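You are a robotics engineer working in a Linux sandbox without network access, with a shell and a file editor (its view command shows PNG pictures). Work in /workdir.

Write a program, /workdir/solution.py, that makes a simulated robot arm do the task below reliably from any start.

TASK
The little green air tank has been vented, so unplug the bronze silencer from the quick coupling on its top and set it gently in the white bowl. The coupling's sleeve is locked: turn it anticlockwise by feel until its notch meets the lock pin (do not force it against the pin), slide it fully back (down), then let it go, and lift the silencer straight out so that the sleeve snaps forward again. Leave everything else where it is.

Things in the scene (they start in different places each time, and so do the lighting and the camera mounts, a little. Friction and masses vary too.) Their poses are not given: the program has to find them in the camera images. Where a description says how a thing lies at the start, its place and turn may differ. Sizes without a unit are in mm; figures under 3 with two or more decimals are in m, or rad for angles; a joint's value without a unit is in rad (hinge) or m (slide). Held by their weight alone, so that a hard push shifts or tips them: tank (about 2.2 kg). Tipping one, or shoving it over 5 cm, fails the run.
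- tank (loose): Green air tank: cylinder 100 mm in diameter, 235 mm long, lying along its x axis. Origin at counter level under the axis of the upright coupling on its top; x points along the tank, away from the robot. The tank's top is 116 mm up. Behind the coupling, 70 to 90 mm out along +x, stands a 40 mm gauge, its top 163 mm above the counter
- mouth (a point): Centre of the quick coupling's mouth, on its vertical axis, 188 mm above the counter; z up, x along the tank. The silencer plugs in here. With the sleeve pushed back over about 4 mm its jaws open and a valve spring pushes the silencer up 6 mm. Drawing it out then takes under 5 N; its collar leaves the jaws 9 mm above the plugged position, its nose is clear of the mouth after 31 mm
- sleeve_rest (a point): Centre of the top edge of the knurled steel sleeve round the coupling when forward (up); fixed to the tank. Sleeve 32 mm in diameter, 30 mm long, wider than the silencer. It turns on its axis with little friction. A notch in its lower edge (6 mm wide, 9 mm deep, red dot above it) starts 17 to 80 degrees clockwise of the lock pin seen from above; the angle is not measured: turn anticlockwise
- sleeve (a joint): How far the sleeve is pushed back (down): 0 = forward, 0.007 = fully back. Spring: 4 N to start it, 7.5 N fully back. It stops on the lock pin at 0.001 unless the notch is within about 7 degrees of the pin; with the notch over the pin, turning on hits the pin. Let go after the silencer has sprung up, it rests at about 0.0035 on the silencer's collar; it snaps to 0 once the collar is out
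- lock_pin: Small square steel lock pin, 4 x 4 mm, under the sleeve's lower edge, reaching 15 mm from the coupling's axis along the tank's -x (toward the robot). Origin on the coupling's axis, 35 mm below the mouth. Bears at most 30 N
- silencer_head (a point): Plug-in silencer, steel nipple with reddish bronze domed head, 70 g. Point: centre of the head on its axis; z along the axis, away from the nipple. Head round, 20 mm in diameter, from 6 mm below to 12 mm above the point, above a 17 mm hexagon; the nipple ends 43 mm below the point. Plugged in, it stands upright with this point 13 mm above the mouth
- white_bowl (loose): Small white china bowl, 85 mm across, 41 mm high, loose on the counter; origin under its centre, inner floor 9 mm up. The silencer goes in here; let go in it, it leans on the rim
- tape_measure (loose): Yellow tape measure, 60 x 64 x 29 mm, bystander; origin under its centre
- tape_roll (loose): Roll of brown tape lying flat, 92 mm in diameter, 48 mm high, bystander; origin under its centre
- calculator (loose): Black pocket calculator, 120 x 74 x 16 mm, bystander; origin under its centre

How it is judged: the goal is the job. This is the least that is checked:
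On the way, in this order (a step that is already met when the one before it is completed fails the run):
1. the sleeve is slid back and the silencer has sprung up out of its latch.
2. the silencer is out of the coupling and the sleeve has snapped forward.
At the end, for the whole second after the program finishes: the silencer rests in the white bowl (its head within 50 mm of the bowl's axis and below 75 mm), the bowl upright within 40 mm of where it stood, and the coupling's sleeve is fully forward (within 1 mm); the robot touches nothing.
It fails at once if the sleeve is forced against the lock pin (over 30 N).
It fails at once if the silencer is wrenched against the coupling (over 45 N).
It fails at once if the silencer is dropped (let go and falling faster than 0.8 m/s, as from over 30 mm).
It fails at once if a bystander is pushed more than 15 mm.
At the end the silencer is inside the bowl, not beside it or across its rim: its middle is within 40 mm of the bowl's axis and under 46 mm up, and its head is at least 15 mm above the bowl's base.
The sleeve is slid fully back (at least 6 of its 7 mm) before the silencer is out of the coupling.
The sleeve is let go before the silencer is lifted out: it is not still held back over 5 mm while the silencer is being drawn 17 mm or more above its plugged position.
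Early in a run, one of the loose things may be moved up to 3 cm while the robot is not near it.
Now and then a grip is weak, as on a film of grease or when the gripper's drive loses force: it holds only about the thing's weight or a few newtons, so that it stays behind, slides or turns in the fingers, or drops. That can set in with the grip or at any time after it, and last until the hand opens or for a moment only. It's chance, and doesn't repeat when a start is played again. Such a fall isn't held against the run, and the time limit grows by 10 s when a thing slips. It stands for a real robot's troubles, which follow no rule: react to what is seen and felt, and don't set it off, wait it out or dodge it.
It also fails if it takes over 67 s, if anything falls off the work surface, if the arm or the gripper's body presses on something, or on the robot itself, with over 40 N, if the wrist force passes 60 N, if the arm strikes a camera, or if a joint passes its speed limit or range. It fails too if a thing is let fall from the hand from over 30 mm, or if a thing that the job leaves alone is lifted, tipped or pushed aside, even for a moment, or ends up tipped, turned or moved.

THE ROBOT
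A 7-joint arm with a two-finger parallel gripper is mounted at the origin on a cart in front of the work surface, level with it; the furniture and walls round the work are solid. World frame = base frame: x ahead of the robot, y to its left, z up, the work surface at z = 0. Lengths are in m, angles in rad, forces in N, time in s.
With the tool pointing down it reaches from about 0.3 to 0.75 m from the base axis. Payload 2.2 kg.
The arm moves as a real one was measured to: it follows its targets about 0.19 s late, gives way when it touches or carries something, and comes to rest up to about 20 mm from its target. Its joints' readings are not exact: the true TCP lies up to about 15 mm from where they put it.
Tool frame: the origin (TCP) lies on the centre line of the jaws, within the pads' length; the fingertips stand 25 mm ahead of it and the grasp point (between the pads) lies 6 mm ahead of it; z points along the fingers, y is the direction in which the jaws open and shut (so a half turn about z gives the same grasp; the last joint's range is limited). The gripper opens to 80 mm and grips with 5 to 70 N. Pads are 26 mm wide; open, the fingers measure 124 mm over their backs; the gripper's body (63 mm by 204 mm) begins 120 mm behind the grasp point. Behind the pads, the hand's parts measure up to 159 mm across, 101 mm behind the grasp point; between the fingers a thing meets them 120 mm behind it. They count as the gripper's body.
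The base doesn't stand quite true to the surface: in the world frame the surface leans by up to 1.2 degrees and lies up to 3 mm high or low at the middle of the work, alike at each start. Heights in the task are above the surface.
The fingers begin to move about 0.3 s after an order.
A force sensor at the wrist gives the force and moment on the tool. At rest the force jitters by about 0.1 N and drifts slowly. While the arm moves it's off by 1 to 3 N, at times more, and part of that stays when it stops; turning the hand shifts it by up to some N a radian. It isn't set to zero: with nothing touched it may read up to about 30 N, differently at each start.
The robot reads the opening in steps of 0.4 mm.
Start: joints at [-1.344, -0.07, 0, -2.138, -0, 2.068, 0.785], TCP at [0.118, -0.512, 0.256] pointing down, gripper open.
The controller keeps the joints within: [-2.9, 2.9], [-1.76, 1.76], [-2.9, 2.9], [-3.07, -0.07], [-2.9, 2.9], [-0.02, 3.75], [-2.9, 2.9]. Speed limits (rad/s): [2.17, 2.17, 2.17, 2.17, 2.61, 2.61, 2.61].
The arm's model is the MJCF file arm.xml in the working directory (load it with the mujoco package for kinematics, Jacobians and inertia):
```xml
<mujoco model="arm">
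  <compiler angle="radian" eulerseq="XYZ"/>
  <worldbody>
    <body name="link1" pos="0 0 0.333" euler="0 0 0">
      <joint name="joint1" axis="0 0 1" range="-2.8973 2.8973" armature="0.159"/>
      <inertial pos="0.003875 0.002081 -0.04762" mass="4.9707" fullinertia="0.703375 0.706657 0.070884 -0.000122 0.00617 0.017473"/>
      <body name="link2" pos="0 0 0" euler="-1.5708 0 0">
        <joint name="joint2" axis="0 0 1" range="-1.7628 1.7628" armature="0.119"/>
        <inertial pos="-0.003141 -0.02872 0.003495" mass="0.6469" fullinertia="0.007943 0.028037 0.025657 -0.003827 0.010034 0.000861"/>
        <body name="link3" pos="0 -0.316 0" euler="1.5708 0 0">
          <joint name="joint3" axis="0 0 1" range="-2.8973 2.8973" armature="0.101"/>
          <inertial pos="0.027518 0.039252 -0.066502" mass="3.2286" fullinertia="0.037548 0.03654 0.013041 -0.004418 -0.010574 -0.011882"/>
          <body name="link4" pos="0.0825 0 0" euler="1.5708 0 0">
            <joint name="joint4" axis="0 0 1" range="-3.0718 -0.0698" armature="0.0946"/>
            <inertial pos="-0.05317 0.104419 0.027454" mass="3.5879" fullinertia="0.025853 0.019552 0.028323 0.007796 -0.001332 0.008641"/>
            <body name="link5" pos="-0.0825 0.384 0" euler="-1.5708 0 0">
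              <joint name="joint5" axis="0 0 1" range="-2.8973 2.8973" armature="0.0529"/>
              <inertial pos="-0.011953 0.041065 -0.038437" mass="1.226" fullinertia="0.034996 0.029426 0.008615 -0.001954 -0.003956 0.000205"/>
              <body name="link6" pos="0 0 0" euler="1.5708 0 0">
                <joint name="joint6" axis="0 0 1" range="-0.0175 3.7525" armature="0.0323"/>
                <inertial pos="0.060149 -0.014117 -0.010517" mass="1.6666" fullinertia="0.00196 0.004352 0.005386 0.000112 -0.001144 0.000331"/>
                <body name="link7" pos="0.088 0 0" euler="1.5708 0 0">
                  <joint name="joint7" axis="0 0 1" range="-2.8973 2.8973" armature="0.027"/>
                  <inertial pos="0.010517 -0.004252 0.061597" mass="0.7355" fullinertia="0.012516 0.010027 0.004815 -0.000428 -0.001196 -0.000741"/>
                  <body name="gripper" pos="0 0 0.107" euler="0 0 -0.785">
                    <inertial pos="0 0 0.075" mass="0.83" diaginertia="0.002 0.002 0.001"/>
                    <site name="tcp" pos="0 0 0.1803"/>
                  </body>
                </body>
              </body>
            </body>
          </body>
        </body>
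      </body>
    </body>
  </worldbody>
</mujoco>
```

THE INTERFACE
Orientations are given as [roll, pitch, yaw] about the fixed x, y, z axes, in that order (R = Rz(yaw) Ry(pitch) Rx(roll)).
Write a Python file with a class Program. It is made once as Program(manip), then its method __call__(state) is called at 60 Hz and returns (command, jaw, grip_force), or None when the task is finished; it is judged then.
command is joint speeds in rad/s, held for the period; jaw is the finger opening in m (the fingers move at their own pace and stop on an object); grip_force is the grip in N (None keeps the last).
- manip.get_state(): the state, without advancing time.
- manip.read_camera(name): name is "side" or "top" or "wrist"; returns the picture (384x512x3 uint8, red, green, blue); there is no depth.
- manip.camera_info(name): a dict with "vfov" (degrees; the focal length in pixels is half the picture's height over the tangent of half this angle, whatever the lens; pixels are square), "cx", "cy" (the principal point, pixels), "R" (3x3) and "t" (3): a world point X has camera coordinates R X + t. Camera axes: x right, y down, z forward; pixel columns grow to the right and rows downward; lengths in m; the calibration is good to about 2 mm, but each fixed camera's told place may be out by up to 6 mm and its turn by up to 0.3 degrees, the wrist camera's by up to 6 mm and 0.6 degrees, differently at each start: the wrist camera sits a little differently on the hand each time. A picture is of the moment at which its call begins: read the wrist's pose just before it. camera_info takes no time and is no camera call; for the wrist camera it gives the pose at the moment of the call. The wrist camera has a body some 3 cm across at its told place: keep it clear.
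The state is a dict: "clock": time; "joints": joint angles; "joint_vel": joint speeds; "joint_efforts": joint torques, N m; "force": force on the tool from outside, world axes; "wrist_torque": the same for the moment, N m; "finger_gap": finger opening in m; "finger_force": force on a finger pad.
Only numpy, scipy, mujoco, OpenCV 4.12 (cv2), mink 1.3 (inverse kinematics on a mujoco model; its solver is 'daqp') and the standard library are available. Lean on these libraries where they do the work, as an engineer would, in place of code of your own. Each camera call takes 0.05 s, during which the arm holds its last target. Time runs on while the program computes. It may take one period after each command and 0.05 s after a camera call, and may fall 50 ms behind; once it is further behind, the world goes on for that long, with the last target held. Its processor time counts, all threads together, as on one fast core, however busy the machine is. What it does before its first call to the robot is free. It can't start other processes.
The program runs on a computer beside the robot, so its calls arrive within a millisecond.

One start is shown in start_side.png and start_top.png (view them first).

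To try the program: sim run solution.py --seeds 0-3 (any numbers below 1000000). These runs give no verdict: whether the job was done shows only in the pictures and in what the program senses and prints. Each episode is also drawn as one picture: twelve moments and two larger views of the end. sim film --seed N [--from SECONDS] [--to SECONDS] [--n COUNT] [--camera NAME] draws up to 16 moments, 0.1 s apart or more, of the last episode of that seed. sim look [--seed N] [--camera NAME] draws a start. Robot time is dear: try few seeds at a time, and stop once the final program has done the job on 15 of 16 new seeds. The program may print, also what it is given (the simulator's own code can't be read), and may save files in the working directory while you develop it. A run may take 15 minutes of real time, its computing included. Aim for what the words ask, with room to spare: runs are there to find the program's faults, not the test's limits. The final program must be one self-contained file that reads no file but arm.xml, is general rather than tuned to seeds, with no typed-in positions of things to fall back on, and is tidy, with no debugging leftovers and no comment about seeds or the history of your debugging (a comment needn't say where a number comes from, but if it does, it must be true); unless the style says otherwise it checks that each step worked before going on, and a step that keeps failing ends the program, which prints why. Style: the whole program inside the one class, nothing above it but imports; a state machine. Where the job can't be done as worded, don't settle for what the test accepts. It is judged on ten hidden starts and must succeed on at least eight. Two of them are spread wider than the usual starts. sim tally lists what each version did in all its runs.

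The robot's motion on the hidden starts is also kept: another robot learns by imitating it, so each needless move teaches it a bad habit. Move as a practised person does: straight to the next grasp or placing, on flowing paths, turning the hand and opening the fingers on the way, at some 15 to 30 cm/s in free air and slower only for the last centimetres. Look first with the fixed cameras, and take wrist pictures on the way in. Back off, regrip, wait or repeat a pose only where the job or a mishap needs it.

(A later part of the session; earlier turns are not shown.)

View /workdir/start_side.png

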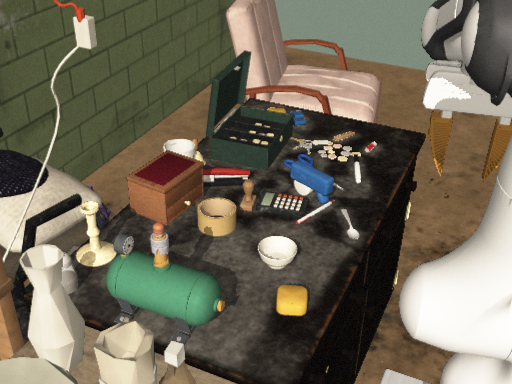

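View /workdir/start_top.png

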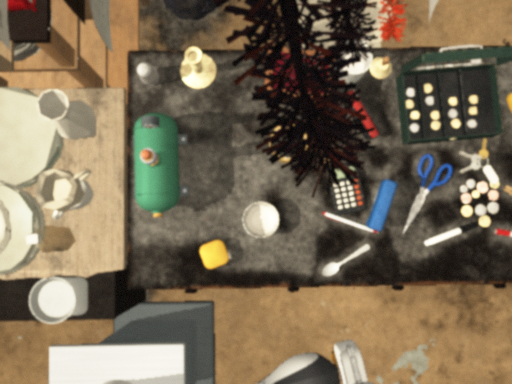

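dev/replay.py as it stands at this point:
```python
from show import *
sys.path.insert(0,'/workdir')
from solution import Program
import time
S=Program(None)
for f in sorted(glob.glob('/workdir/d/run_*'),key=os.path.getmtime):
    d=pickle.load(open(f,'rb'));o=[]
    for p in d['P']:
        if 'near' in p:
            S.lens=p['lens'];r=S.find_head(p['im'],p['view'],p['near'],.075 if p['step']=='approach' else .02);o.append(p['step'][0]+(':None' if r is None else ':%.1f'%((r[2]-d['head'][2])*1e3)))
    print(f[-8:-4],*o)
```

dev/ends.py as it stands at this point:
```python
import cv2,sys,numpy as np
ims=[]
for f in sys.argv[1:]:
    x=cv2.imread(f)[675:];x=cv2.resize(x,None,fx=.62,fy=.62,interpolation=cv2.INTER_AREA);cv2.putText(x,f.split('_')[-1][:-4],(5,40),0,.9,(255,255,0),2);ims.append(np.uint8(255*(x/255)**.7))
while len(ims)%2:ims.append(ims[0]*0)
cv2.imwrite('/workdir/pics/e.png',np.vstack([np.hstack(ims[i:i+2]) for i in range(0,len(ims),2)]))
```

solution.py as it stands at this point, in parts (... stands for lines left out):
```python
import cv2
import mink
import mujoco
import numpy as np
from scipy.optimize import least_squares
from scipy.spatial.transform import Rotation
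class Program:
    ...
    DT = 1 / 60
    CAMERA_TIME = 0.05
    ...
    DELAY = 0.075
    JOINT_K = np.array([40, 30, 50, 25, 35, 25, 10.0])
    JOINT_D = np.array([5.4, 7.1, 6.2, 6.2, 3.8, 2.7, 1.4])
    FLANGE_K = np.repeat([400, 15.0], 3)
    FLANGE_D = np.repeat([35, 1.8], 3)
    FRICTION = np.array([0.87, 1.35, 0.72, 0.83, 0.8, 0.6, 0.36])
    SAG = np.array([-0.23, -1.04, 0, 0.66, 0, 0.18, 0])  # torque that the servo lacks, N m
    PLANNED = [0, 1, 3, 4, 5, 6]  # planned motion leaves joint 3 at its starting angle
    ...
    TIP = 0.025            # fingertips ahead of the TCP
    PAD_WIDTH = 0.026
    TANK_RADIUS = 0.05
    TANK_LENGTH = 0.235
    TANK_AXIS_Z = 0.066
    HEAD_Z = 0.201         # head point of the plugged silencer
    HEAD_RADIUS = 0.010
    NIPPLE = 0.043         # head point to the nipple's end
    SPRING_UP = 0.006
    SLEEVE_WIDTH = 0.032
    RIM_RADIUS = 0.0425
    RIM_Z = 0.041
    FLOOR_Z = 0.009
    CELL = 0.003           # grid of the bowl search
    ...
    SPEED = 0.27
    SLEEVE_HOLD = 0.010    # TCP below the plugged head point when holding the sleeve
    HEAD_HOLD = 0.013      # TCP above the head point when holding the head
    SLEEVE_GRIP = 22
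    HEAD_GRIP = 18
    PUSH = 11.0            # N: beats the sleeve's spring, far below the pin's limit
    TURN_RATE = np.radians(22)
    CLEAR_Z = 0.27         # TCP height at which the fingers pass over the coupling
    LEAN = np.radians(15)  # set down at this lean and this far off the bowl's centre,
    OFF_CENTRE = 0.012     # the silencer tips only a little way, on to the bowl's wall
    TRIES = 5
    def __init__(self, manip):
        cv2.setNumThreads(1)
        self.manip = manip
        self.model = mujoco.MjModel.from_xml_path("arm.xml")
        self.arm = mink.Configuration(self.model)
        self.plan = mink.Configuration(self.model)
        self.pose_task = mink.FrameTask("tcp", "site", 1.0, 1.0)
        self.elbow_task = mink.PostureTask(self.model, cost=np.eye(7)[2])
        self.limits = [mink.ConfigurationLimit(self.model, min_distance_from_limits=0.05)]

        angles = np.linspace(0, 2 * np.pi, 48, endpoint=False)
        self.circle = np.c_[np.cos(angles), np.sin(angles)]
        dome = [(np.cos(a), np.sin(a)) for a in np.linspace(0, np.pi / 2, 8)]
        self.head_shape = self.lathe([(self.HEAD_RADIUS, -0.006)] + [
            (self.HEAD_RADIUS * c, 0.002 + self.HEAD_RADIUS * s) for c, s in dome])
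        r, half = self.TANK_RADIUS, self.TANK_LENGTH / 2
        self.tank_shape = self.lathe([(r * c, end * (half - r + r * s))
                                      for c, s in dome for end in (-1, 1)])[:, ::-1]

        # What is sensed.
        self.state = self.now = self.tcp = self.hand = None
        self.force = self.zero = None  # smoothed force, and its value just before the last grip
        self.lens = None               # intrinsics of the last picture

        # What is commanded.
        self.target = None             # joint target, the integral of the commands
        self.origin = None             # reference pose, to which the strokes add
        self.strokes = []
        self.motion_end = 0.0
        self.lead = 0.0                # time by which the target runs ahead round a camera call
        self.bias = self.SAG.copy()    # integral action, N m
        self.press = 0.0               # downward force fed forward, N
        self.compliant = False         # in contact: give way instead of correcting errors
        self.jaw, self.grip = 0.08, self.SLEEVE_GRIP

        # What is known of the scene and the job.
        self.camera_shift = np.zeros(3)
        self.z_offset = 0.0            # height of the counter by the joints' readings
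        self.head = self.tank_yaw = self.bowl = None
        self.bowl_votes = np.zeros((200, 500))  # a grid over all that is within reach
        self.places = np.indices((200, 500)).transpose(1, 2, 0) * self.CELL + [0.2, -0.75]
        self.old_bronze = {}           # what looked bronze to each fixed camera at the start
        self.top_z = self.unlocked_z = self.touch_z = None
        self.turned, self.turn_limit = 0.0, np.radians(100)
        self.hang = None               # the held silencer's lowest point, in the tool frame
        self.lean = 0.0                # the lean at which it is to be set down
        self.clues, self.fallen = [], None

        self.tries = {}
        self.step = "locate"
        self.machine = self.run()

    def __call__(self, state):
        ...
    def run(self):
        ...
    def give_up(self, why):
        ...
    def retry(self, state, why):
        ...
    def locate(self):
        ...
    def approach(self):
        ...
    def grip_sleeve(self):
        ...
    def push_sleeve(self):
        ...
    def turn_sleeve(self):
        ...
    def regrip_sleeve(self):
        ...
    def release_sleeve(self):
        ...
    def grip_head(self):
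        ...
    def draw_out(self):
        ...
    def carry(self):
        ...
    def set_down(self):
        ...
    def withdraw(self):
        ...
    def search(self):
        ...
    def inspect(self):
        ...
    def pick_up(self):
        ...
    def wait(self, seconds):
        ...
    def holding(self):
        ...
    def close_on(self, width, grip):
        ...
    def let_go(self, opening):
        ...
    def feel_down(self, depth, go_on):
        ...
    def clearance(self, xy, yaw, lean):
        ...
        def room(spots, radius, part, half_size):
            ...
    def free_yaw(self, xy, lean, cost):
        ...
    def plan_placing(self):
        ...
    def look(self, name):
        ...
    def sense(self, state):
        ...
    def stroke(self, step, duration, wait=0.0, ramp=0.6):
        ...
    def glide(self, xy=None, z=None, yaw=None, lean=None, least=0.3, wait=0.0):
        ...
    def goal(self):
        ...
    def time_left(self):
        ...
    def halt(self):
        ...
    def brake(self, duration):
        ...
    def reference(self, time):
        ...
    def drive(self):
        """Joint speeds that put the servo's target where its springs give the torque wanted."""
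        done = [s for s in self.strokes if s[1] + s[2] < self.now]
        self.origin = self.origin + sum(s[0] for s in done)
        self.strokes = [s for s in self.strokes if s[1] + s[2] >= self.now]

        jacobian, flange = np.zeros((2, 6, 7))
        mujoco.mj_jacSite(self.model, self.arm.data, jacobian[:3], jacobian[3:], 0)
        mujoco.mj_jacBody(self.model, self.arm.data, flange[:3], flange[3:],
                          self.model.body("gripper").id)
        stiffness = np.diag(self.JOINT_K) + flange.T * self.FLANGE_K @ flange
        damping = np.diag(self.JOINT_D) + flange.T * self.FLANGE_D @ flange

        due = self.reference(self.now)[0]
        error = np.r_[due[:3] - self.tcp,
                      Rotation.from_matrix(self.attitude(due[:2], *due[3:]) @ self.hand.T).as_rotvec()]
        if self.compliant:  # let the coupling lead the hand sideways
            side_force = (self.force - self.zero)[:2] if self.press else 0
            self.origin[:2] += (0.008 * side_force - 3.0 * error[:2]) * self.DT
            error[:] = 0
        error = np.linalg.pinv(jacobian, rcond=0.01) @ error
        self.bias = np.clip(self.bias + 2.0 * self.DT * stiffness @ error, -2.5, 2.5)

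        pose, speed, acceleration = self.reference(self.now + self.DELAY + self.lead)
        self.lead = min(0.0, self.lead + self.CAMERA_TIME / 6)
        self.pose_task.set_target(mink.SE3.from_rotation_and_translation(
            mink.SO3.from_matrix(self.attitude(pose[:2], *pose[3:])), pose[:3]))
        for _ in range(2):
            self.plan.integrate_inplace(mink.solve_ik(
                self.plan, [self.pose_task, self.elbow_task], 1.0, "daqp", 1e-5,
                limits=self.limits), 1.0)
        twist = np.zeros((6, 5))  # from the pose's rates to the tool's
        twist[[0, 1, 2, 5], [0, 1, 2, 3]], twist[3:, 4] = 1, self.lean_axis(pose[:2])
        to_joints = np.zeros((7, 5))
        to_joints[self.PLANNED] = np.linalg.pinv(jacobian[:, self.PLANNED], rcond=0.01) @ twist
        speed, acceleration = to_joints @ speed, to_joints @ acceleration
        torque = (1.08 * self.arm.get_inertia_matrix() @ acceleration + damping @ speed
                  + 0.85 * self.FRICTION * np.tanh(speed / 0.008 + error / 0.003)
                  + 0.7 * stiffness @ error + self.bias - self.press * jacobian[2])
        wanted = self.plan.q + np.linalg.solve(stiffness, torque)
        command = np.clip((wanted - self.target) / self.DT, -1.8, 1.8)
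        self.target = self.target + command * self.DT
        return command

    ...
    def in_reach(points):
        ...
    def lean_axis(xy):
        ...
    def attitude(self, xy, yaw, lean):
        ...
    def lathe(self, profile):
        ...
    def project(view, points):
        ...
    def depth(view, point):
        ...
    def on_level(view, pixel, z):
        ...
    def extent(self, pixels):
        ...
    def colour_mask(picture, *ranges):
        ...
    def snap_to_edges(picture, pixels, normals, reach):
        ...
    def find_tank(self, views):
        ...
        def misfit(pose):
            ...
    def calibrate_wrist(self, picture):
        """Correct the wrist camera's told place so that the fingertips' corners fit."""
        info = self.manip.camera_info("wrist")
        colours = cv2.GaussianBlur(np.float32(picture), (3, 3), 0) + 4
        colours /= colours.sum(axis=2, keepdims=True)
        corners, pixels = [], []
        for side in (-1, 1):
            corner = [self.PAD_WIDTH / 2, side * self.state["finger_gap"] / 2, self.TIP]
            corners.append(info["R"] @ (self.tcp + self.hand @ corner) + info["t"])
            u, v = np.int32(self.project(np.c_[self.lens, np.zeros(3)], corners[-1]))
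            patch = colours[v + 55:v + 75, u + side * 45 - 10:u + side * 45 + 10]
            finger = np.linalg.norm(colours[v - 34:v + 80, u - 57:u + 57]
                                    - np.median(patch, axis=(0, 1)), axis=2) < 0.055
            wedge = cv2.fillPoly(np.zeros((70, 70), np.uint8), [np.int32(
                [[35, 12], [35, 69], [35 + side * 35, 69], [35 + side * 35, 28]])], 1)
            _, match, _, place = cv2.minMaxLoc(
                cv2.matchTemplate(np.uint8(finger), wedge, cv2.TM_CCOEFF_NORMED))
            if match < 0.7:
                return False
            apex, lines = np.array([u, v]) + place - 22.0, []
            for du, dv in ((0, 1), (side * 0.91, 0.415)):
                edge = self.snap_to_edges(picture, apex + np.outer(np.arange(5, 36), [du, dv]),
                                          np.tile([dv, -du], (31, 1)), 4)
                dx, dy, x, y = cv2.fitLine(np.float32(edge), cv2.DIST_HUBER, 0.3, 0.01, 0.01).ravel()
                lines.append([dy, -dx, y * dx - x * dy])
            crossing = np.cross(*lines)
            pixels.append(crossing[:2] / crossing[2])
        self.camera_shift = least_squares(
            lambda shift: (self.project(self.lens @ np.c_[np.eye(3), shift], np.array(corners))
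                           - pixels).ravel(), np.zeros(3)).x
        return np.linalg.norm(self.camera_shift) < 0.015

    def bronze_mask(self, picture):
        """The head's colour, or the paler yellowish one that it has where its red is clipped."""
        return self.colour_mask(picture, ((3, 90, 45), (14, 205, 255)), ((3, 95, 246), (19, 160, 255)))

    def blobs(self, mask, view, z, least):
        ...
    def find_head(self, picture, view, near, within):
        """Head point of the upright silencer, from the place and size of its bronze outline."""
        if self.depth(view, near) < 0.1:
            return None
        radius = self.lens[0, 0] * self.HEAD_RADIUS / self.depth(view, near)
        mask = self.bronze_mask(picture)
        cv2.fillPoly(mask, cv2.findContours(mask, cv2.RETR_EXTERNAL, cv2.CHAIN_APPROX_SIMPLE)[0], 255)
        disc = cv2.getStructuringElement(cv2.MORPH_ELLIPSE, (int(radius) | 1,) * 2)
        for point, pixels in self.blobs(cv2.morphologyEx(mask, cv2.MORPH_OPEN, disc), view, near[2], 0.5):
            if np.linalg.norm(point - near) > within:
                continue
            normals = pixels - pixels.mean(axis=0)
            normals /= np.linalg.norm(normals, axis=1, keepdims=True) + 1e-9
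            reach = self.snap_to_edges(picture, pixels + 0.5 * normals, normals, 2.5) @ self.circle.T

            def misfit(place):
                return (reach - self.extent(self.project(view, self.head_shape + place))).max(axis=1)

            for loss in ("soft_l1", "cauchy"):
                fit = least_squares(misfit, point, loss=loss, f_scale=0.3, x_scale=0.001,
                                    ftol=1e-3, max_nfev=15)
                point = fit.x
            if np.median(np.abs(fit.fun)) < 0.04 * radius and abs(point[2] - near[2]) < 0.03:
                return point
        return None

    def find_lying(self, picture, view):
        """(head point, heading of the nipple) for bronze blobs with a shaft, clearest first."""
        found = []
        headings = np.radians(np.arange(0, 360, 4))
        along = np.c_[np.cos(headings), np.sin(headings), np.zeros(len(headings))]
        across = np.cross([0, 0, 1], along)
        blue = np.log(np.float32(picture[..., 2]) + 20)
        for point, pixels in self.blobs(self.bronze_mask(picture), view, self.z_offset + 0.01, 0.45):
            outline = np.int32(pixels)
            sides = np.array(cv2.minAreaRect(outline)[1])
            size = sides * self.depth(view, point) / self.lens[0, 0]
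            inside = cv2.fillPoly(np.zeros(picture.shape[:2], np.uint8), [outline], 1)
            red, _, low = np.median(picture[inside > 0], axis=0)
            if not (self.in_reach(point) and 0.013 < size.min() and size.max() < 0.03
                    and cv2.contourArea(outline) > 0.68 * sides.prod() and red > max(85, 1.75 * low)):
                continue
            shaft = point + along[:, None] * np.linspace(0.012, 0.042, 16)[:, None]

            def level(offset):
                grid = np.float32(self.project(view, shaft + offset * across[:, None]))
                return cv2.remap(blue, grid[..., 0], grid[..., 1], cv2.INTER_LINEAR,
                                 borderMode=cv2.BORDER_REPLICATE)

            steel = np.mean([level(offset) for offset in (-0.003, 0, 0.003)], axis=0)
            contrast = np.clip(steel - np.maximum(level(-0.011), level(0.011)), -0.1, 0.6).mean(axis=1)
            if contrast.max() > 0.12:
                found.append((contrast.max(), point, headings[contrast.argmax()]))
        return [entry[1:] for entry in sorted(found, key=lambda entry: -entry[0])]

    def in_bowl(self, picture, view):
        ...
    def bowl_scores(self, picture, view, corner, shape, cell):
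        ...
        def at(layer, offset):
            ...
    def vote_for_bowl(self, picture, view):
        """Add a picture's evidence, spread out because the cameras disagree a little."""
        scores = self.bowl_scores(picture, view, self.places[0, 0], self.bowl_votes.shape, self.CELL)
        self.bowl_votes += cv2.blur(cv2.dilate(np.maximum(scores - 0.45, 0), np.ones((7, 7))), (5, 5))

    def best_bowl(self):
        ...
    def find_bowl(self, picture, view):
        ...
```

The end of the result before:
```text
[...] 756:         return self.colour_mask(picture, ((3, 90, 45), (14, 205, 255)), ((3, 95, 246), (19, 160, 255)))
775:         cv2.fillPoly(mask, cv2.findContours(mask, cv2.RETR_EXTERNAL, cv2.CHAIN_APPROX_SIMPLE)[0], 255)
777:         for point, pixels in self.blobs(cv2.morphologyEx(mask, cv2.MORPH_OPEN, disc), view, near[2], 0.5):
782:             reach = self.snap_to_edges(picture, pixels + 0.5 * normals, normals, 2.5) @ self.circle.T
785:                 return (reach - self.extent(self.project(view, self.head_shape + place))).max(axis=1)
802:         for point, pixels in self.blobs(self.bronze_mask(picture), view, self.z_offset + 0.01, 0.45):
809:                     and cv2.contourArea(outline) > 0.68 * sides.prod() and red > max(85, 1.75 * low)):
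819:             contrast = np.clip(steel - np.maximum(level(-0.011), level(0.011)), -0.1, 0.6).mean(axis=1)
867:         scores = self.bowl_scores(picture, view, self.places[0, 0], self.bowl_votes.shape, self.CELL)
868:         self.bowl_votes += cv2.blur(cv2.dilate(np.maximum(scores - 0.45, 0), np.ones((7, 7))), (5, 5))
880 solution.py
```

```bash
cd /workdir; cat > dev/ed12.py <<'E'
s=open('solution.py').read()
def rep(a,b,n=1):
    global s
    assert s.count(a)==n,(a,s.count(a))
    s=s.replace(a,b)
rep('''        error = np.r_[due[:3] - self.tcp,
                      Rotation.from_matrix(self.attitude(due[:2], *due[3:]) @ self.hand.T).as_rotvec()]
''','''        turn = Rotation.from_matrix(self.attitude(due[:2], *due[3:]) @ self.hand.T)
        error = np.r_[due[:3] - self.tcp, turn.as_rotvec()]
''')
rep('''                dx, dy, x, y = cv2.fitLine(np.float32(edge), cv2.DIST_HUBER, 0.3, 0.01, 0.01).ravel()
''','''                dx, dy, x, y = cv2.fitLine(np.float32(edge), cv2.DIST_HUBER, 0.3, 0.01, 0.01)[:, 0]
''')
rep('''((3, 90, 45), (14, 205, 255)), ((3, 95''','''((3, 90, 45), (14, 205, 255)),
                                ((3, 95''')
rep('''        cv2.fillPoly(mask, cv2.findContours(mask, cv2.RETR_EXTERNAL, cv2.CHAIN_APPROX_SIMPLE)[0], 255)
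''','''        outlines, _ = cv2.findContours(mask, cv2.RETR_EXTERNAL, cv2.CHAIN_APPROX_SIMPLE)
        cv2.fillPoly(mask, outlines, 255)
''')
rep('''        for point, pixels in self.blobs(cv2.morphologyEx(mask, cv2.MORPH_OPEN, disc), view, near[2], 0.5):
''','''        mask = cv2.morphologyEx(mask, cv2.MORPH_OPEN, disc)
        for point, pixels in self.blobs(mask, view, near[2], 0.5):
''')
rep('''            reach = self.snap_to_edges(picture, pixels + 0.5 * normals, normals, 2.5) @ self.circle.T
''','''            edge = self.snap_to_edges(picture, pixels + 0.5 * normals, normals, 2.5)
''')
rep('''                return (reach - self.extent(self.project(view, self.head_shape + place))).max(axis=1)
''','''                outline = self.extent(self.project(view, self.head_shape + place))
                return (edge @ self.circle.T - outline).max(axis=1)
''')
rep('''        for point, pixels in self.blobs(self.bronze_mask(picture), view, self.z_offset + 0.01, 0.45):
''','''        mask = self.bronze_mask(picture)
        for point, pixels in self.blobs(mask, view, self.z_offset + self.HEAD_RADIUS, 0.45):
''')
rep('''                    and cv2.contourArea(outline) > 0.68 * sides.prod() and red > max(85, 1.75 * low)):''','''                    and cv2.contourArea(outline) > 0.68 * sides.prod()
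                    and red > max(85, 1.75 * low)):''')
rep('''            contrast = np.clip(steel - np.maximum(level(-0.011), level(0.011)), -0.1, 0.6).mean(axis=1)
''','''            beside = np.maximum(level(-0.011), level(0.011))
            contrast = np.clip(steel - beside, -0.1, 0.6).mean(axis=1)
''')
rep('''        scores = self.bowl_scores(picture, view, self.places[0, 0], self.bowl_votes.shape, self.CELL)
        self.bowl_votes += cv2.blur(cv2.dilate(np.maximum(scores - 0.45, 0), np.ones((7, 7))), (5, 5))
''','''        corner, shape = self.places[0, 0], self.bowl_votes.shape
        votes = np.maximum(self.bowl_scores(picture, view, corner, shape, self.CELL) - 0.45, 0)
        self.bowl_votes += cv2.blur(cv2.dilate(votes, np.ones((7, 7))), (5, 5))
''')
rep("        self.hang = None               # the held silencer's lowest point, in the tool frame","        self.hang = None               # tool-frame point to bring down on the bowl's floor")
open('solution.py','w').write(s)
E
python dev/ed12.py; awk 'length>100' solution.py; python dev/replay.py | tail -22; md5sum solution.py; sim run solution.py --seeds 1001-1004; sim run solution.py --seeds 1005-1008;  python dev/ends.py $(ls -t pics/film_* | head -8 | sort -t_ -k3)
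```

View /workdir/pics/e.png

```text
4364 a:2.7 a:1.1 a:1.2 a:0.2 a:-0.6 r:5.1
4919 a:-0.7 a:-0.9 a:-1.3 a:0.4 a:0.1 r:5.4
6888 a:3.2 a:-1.8 a:-0.2 a:-0.1 a:0.6 a:-0.3 r:3.1
4962 a:4.1 a:1.7 a:1.5 a:-0.6 a:-0.7 r:7.2
4062 a:None a:0.3 a:0.6 a:0.8 a:0.1 a:-0.2 r:3.8 s:None
8616 a:6.7 a:0.1 a:1.1 a:0.4 a:-0.1 a:-0.4 r:3.6 s:None i:None
9446 a:4.7 a:0.1 a:-0.1 a:-0.2 a:-0.5 r:5.0 s:8.5
8374 a:None a:0.6 a:0.6 a:1.6 a:1.5 a:-0.9 r:4.2 s:7.9
0201 a:-0.3 a:-1.9 a:0.0 a:-0.4 a:0.3 r:4.7
3961 a:None a:0.7 a:0.8 a:1.3 a:-0.7 r:6.0
6928 a:3.1 a:1.4 a:-0.2 a:-0.5 a:-0.2 r:2.5
7934 a:0.1 a:0.6 a:0.5 a:-0.3 r:4.6
4554 a:None a:3.0 a:-0.9 a:0.8 a:-0.5
4849 a:None a:4.9 a:1.1 a:1.0 a:-1.1
1252 a:0.4 a:-1.5 a:-2.5 a:-0.6 a:0.5
0502 a:1.1 a:1.0 a:0.3 a:-0.4
3335 a:1.1 a:1.2 a:1.0 a:0.3 a:-0.4
1310 a:1.3 a:0.5 a:0.1 a:-0.3 s:None i:None s:None i:None s:None i:None s:None i:None
3388 a:1.3 a:0.5 a:0.1 a:-0.3
9528 a:3.4 a:0.7 a:-0.2 a:-0.4 a:-0.2
2960 a:None a:1.6 a:1.5 a:-0.1 a:-0.4 s:None i:None
9837 a:None a:-1.8 a:-1.2 a:-0.4 a:0.6 s:None i:None
5bcbb06c4d2deee94a90db369ec55e62  solution.py
seed 1001: ran (16.32 s)
  peaks (forces smoothed over 0.04 s; joint_speed as a share of its limit): {'wrist_N': 12.97, 'joint_speed': 0.29}
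seed 1002: ran (13.95 s)
  peaks (forces smoothed over 0.04 s; joint_speed as a share of its limit): {'wrist_N': 13.53, 'joint_speed': 0.49}
seed 1003: ran (17.12 s)
  peaks (forces smoothed over 0.04 s; joint_speed as a share of its limit): {'wrist_N': 13.49, 'joint_speed': 0.49}
  printed:
    8.9 s: the silencer stayed behind; going to 'search'
seed 1004: ran (15.77 s)
  peaks (forces smoothed over 0.04 s; joint_speed as a share of its limit): {'wrist_N': 11.96, 'joint_speed': 0.5}
seed 1001 drawn, picture: /workdir/pics/film_32_1001.png
seed 1002 drawn, picture: /workdir/pics/film_32_1002.png
seed 1003 drawn, picture: /workdir/pics/film_32_1003.png
seed 1004 drawn, picture: /workdir/pics/film_32_1004.png
4 run
seed 1005: ran (16.72 s)
  peaks (forces smoothed over 0.04 s; joint_speed as a share of its limit): {'wrist_N': 13.1, 'joint_speed': 0.5}
seed 1006: ran (16.33 s)
  peaks (forces smoothed over 0.04 s; joint_speed as a share of its limit): {'wrist_N': 12.58, 'joint_speed': 0.3}
seed 1007: ran (13.93 s)
  peaks (forces smoothed over 0.04 s; joint_speed as a share of its limit): {'wrist_N': 12.98, 'joint_speed': 0.31}
seed 1008: ran (14.65 s)
  peaks (forces smoothed over 0.04 s; joint_speed as a share of its limit): {'wrist_N': 13.0, 'joint_speed': 0.51}
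seed 1005 drawn, picture: /workdir/pics/film_36_1005.png
seed 1006 drawn, picture: /workdir/pics/film_36_1006.png
seed 1007 drawn, picture: /workdir/pics/film_36_1007.png
seed 1008 drawn, picture: /workdir/pics/film_36_1008.png
4 run
```

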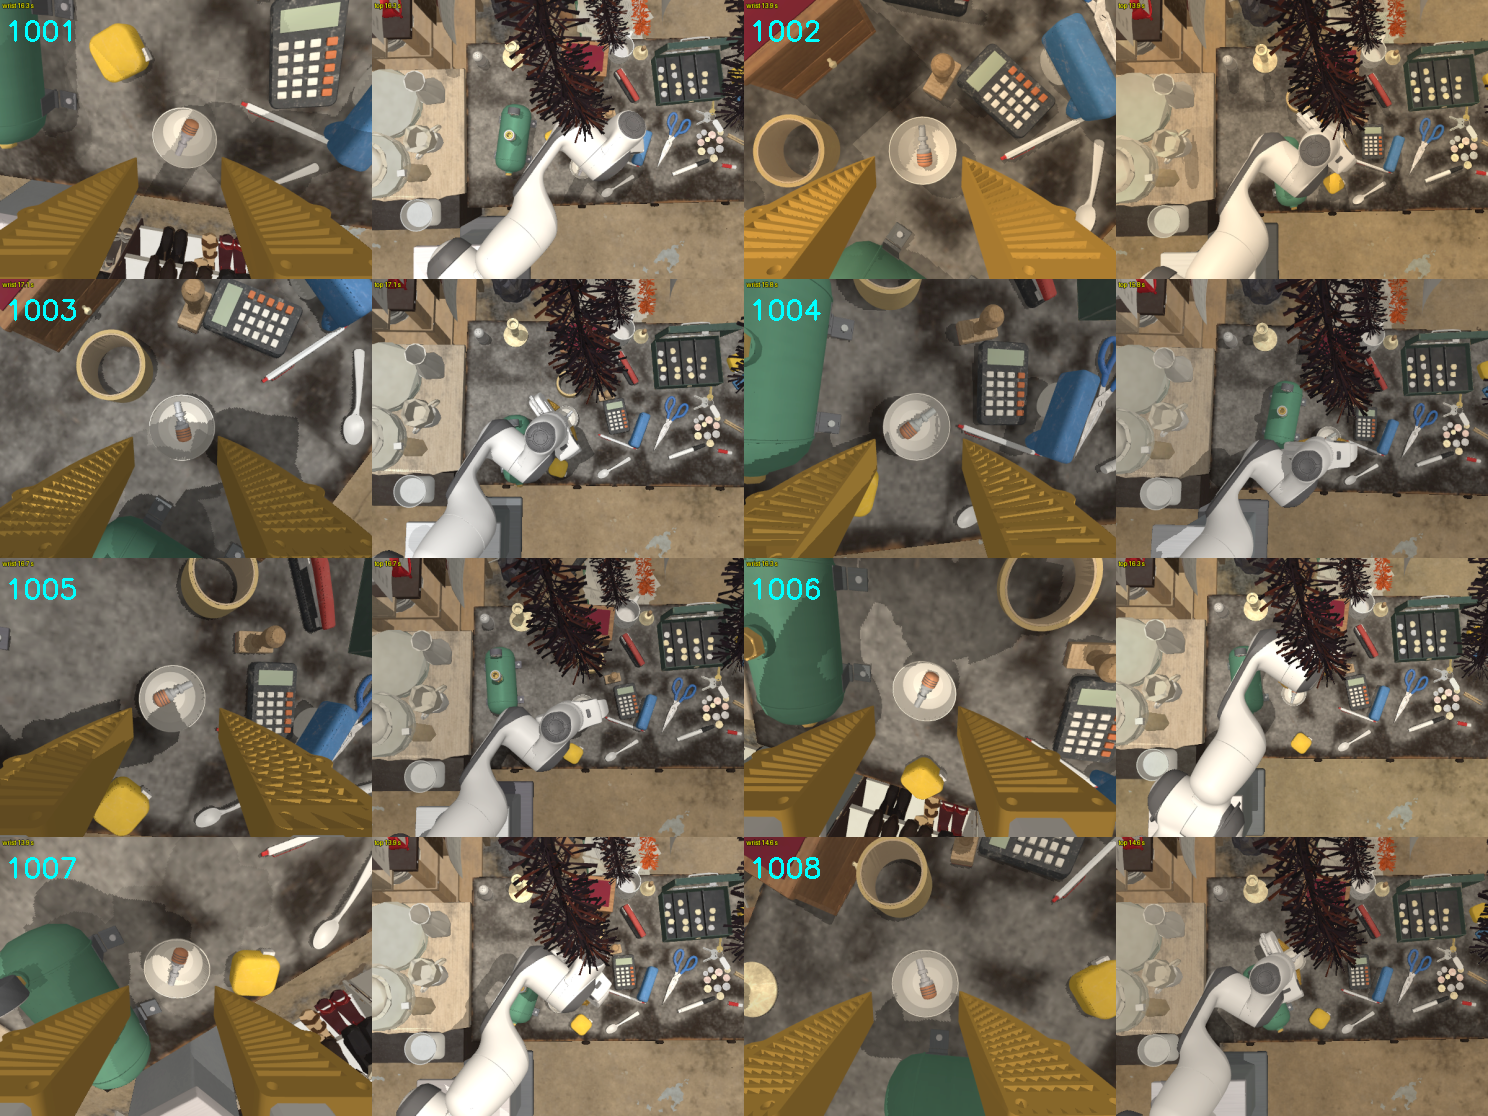

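```bash
cd /workdir; sim run solution.py --seeds 1009-1012 | grep -v drawn; sim run solution.py --seeds 1013-1016 | grep -v drawn;  python dev/ends.py $(ls -t pics/film_* | head -8 | sort -t_ -k3); sim film --seed 1003 --from 6.5 --to 12.5 --n 16 --camera wrist; cp $(ls -t pics/part* | head -1) pics/a.png
```

View /workdir/pics/e.png

View /workdir/pics/a.png

```text
seed 1009: ran (14.4 s)
  peaks (forces smoothed over 0.04 s; joint_speed as a share of its limit): {'wrist_N': 12.84, 'joint_speed': 0.3}
seed 1010: ran (16.47 s)
  peaks (forces smoothed over 0.04 s; joint_speed as a share of its limit): {'wrist_N': 13.22, 'joint_speed': 0.5}
seed 1011: ran (15.97 s)
  peaks (forces smoothed over 0.04 s; joint_speed as a share of its limit): {'wrist_N': 13.19, 'joint_speed': 0.46}
seed 1012: ran (13.77 s)
  peaks (forces smoothed over 0.04 s; joint_speed as a share of its limit): {'wrist_N': 12.93, 'joint_speed': 0.46}
4 run
seed 1013: ran (16.37 s)
  peaks (forces smoothed over 0.04 s; joint_speed as a share of its limit): {'wrist_N': 12.24, 'joint_speed': 0.27}
seed 1014: ran (14.67 s)
  peaks (forces smoothed over 0.04 s; joint_speed as a share of its limit): {'wrist_N': 12.97, 'joint_speed': 0.47}
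seed 1015: ran (13.43 s)
  peaks (forces smoothed over 0.04 s; joint_speed as a share of its limit): {'wrist_N': 13.12, 'joint_speed': 0.49}
seed 1016: ran (14.75 s)
  peaks (forces smoothed over 0.04 s; joint_speed as a share of its limit): {'wrist_N': 13.28, 'joint_speed': 0.43}
4 run
picture: /workdir/pics/part_4_1003.png
```

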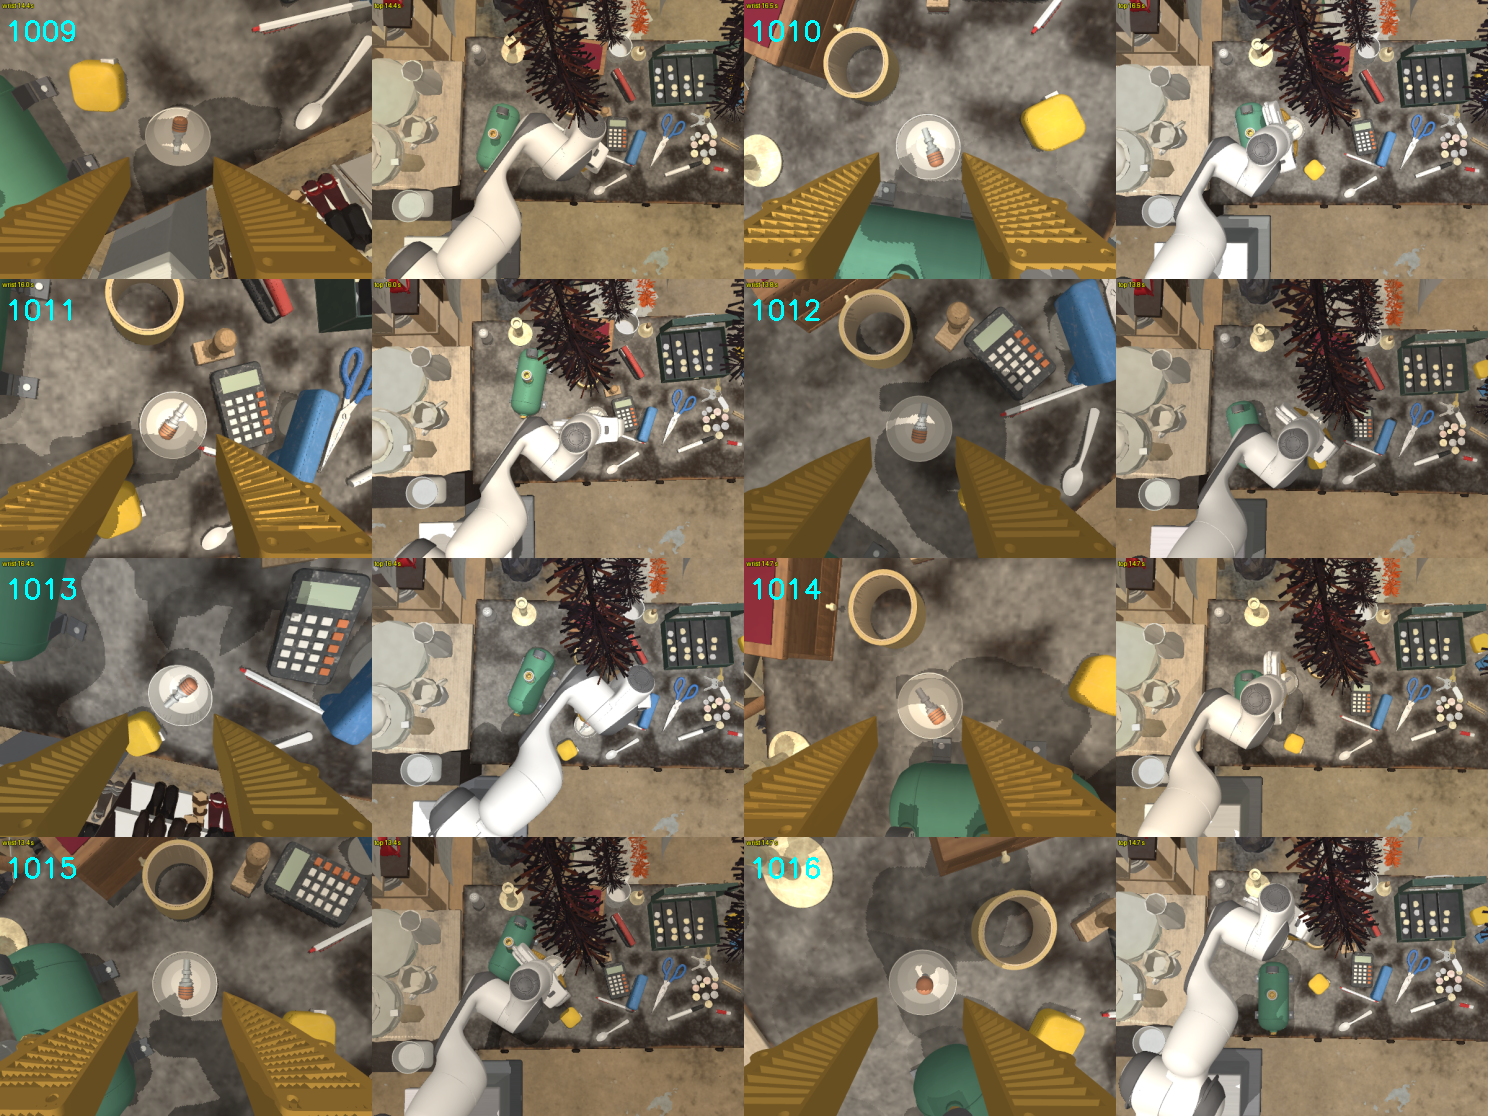

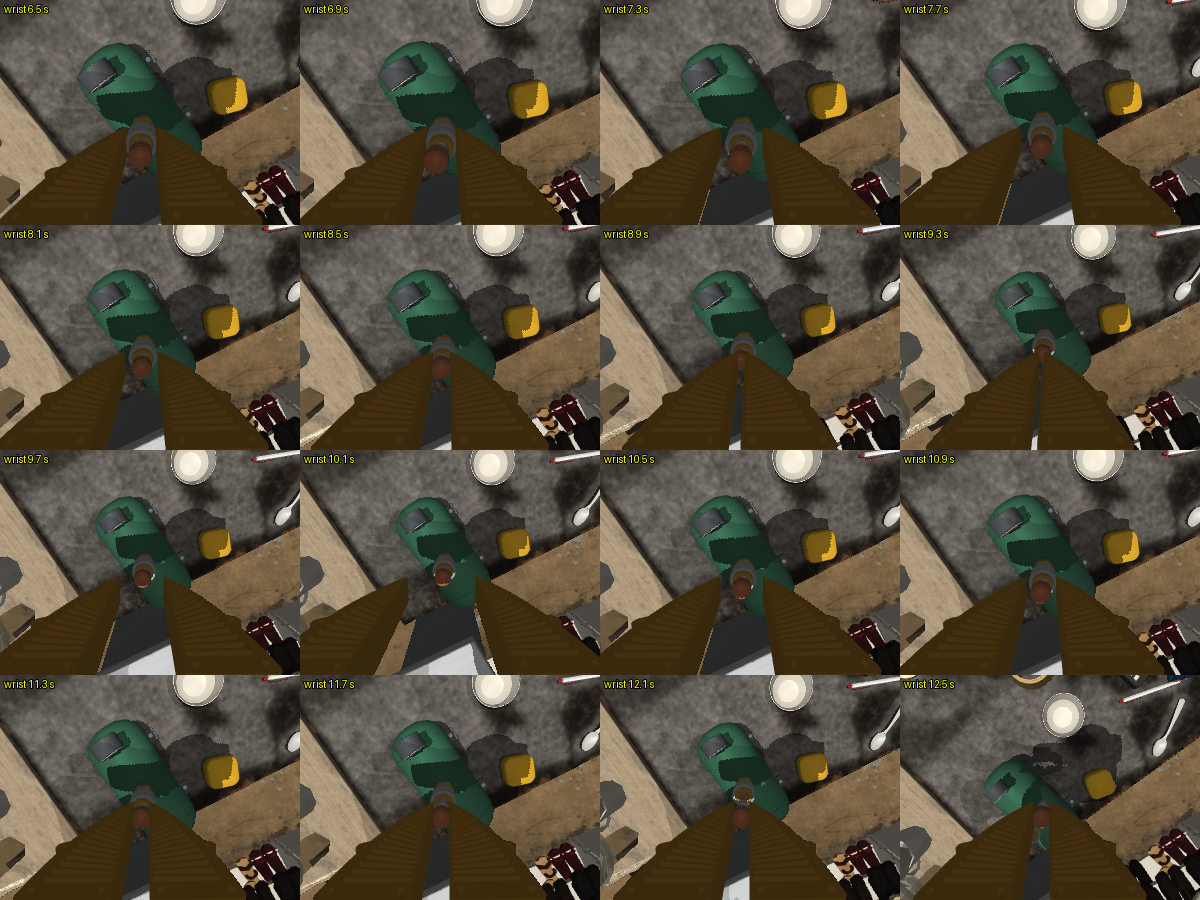

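```bash
cd /workdir; sim tally; md5sum solution.py; cp $(ls -t pics/film_*_1014.png | head -1) pics/a.png; head -12 solution.py; grep -n -i -e seed -e 'open(' -e pickle solution.py
```

View /workdir/pics/a.png

```text
version 1, dev/snap.py: 4 runs, on seeds 0-3; peak wrist force 0 N, highest fall 0 mm, largest shift of a thing to be left alone 0 mm
version 2, dev/ex1.py: 1 runs, on seeds 0; peak wrist force 1 N, highest fall 0 mm, largest shift of a thing to be left alone 0 mm
version 3, dev/run.py: 1 runs, on seeds 0; peak wrist force 14 N, highest fall 0 mm, largest shift of a thing to be left alone 0 mm
version 4, dev/run.py: 4 runs, on seeds 1-4; peak wrist force 12 N, highest fall 0 mm, largest shift of a thing to be left alone 0 mm
version 5, dev/run.py: 2 runs, on seeds 5-6; peak wrist force 12 N, highest fall 178 mm, largest shift of a thing to be left alone 6 mm
version 6, dev/run.py: 2 runs, on seeds 7-8; peak wrist force 13 N, highest fall 2 mm, largest shift of a thing to be left alone 0 mm
version 7, dev/run.py: 4 runs, on seeds 102,110,117,123; peak wrist force 13 N, highest fall 0 mm, largest shift of a thing to be left alone 0 mm
version 8, dev/run.py: 3 runs, on seeds 9-11; peak wrist force 14 N, highest fall 3 mm, largest shift of a thing to be left alone 1 mm
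version 9, dev/run.py: 3 runs, on seeds 12-14; peak wrist force 13 N, highest fall 8 mm, largest shift of a thing to be left alone 4 mm
version 10, dev/run.py: 2 runs, on seeds 4,12; peak wrist force 13 N, highest fall 4 mm, largest shift of a thing to be left alone 0 mm
version 11, dev/run.py: 2 runs, on seeds 15-16; peak wrist force 14 N, highest fall 179 mm, largest shift of a thing to be left alone 5 mm
version 12, solution.py as it stands: 16 runs, on seeds 1001-1016; peak wrist force 14 N, highest fall 4 mm, largest shift of a thing to be left alone 0 mm
5bcbb06c4d2deee94a90db369ec55e62  solution.py
import cv2
import mink
import mujoco
import numpy as np
from scipy.optimize import least_squares
from scipy.spatial.transform import Rotation


class Program:
    """Unplugs the silencer from the tank's quick coupling and sets it in the bowl.

    States of the job:
```

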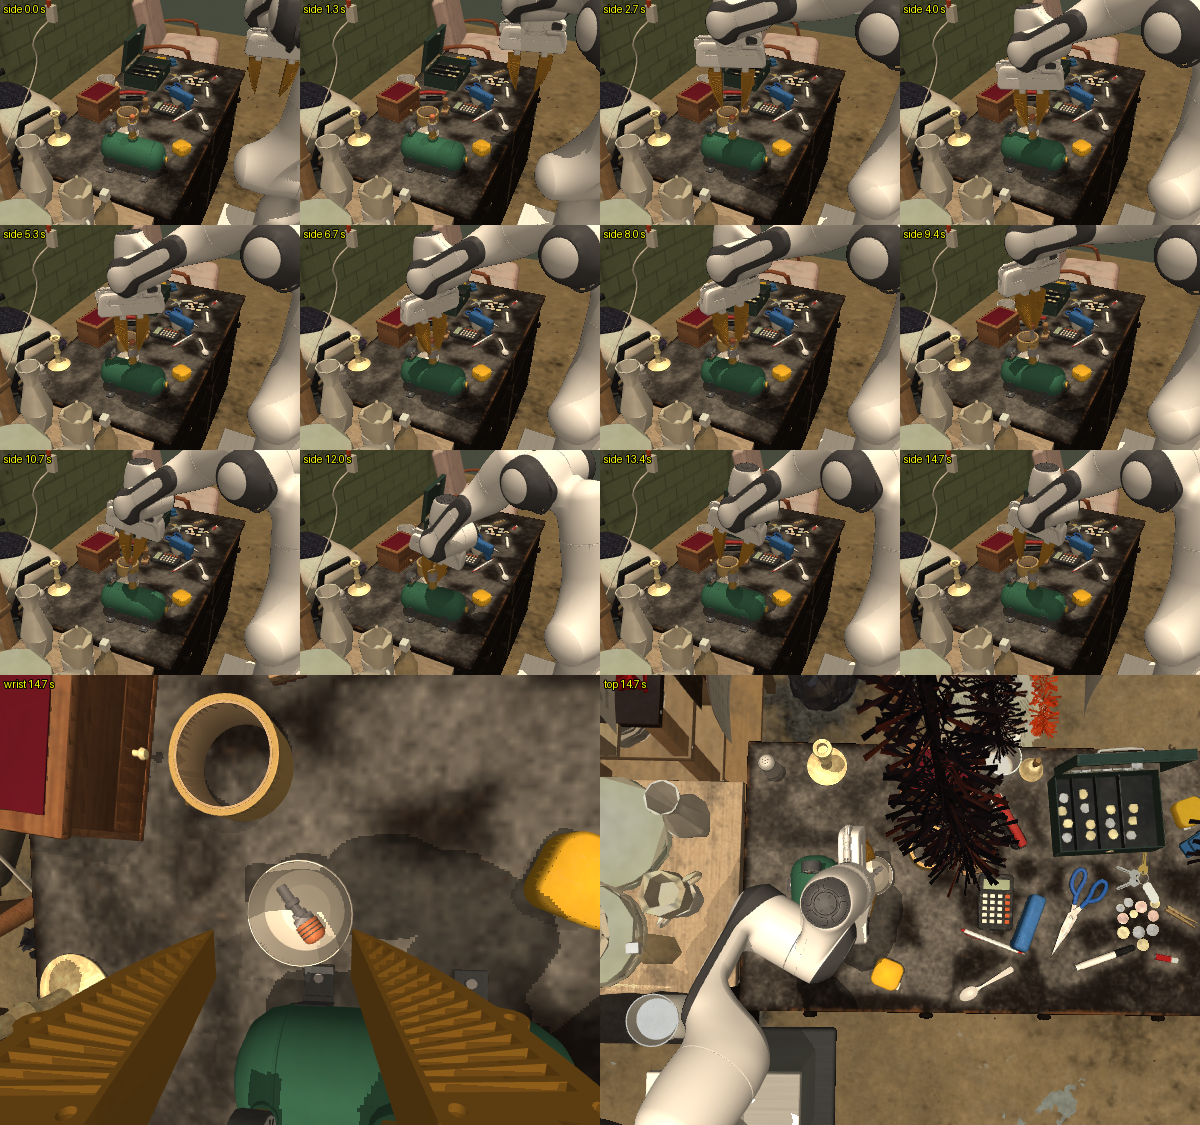

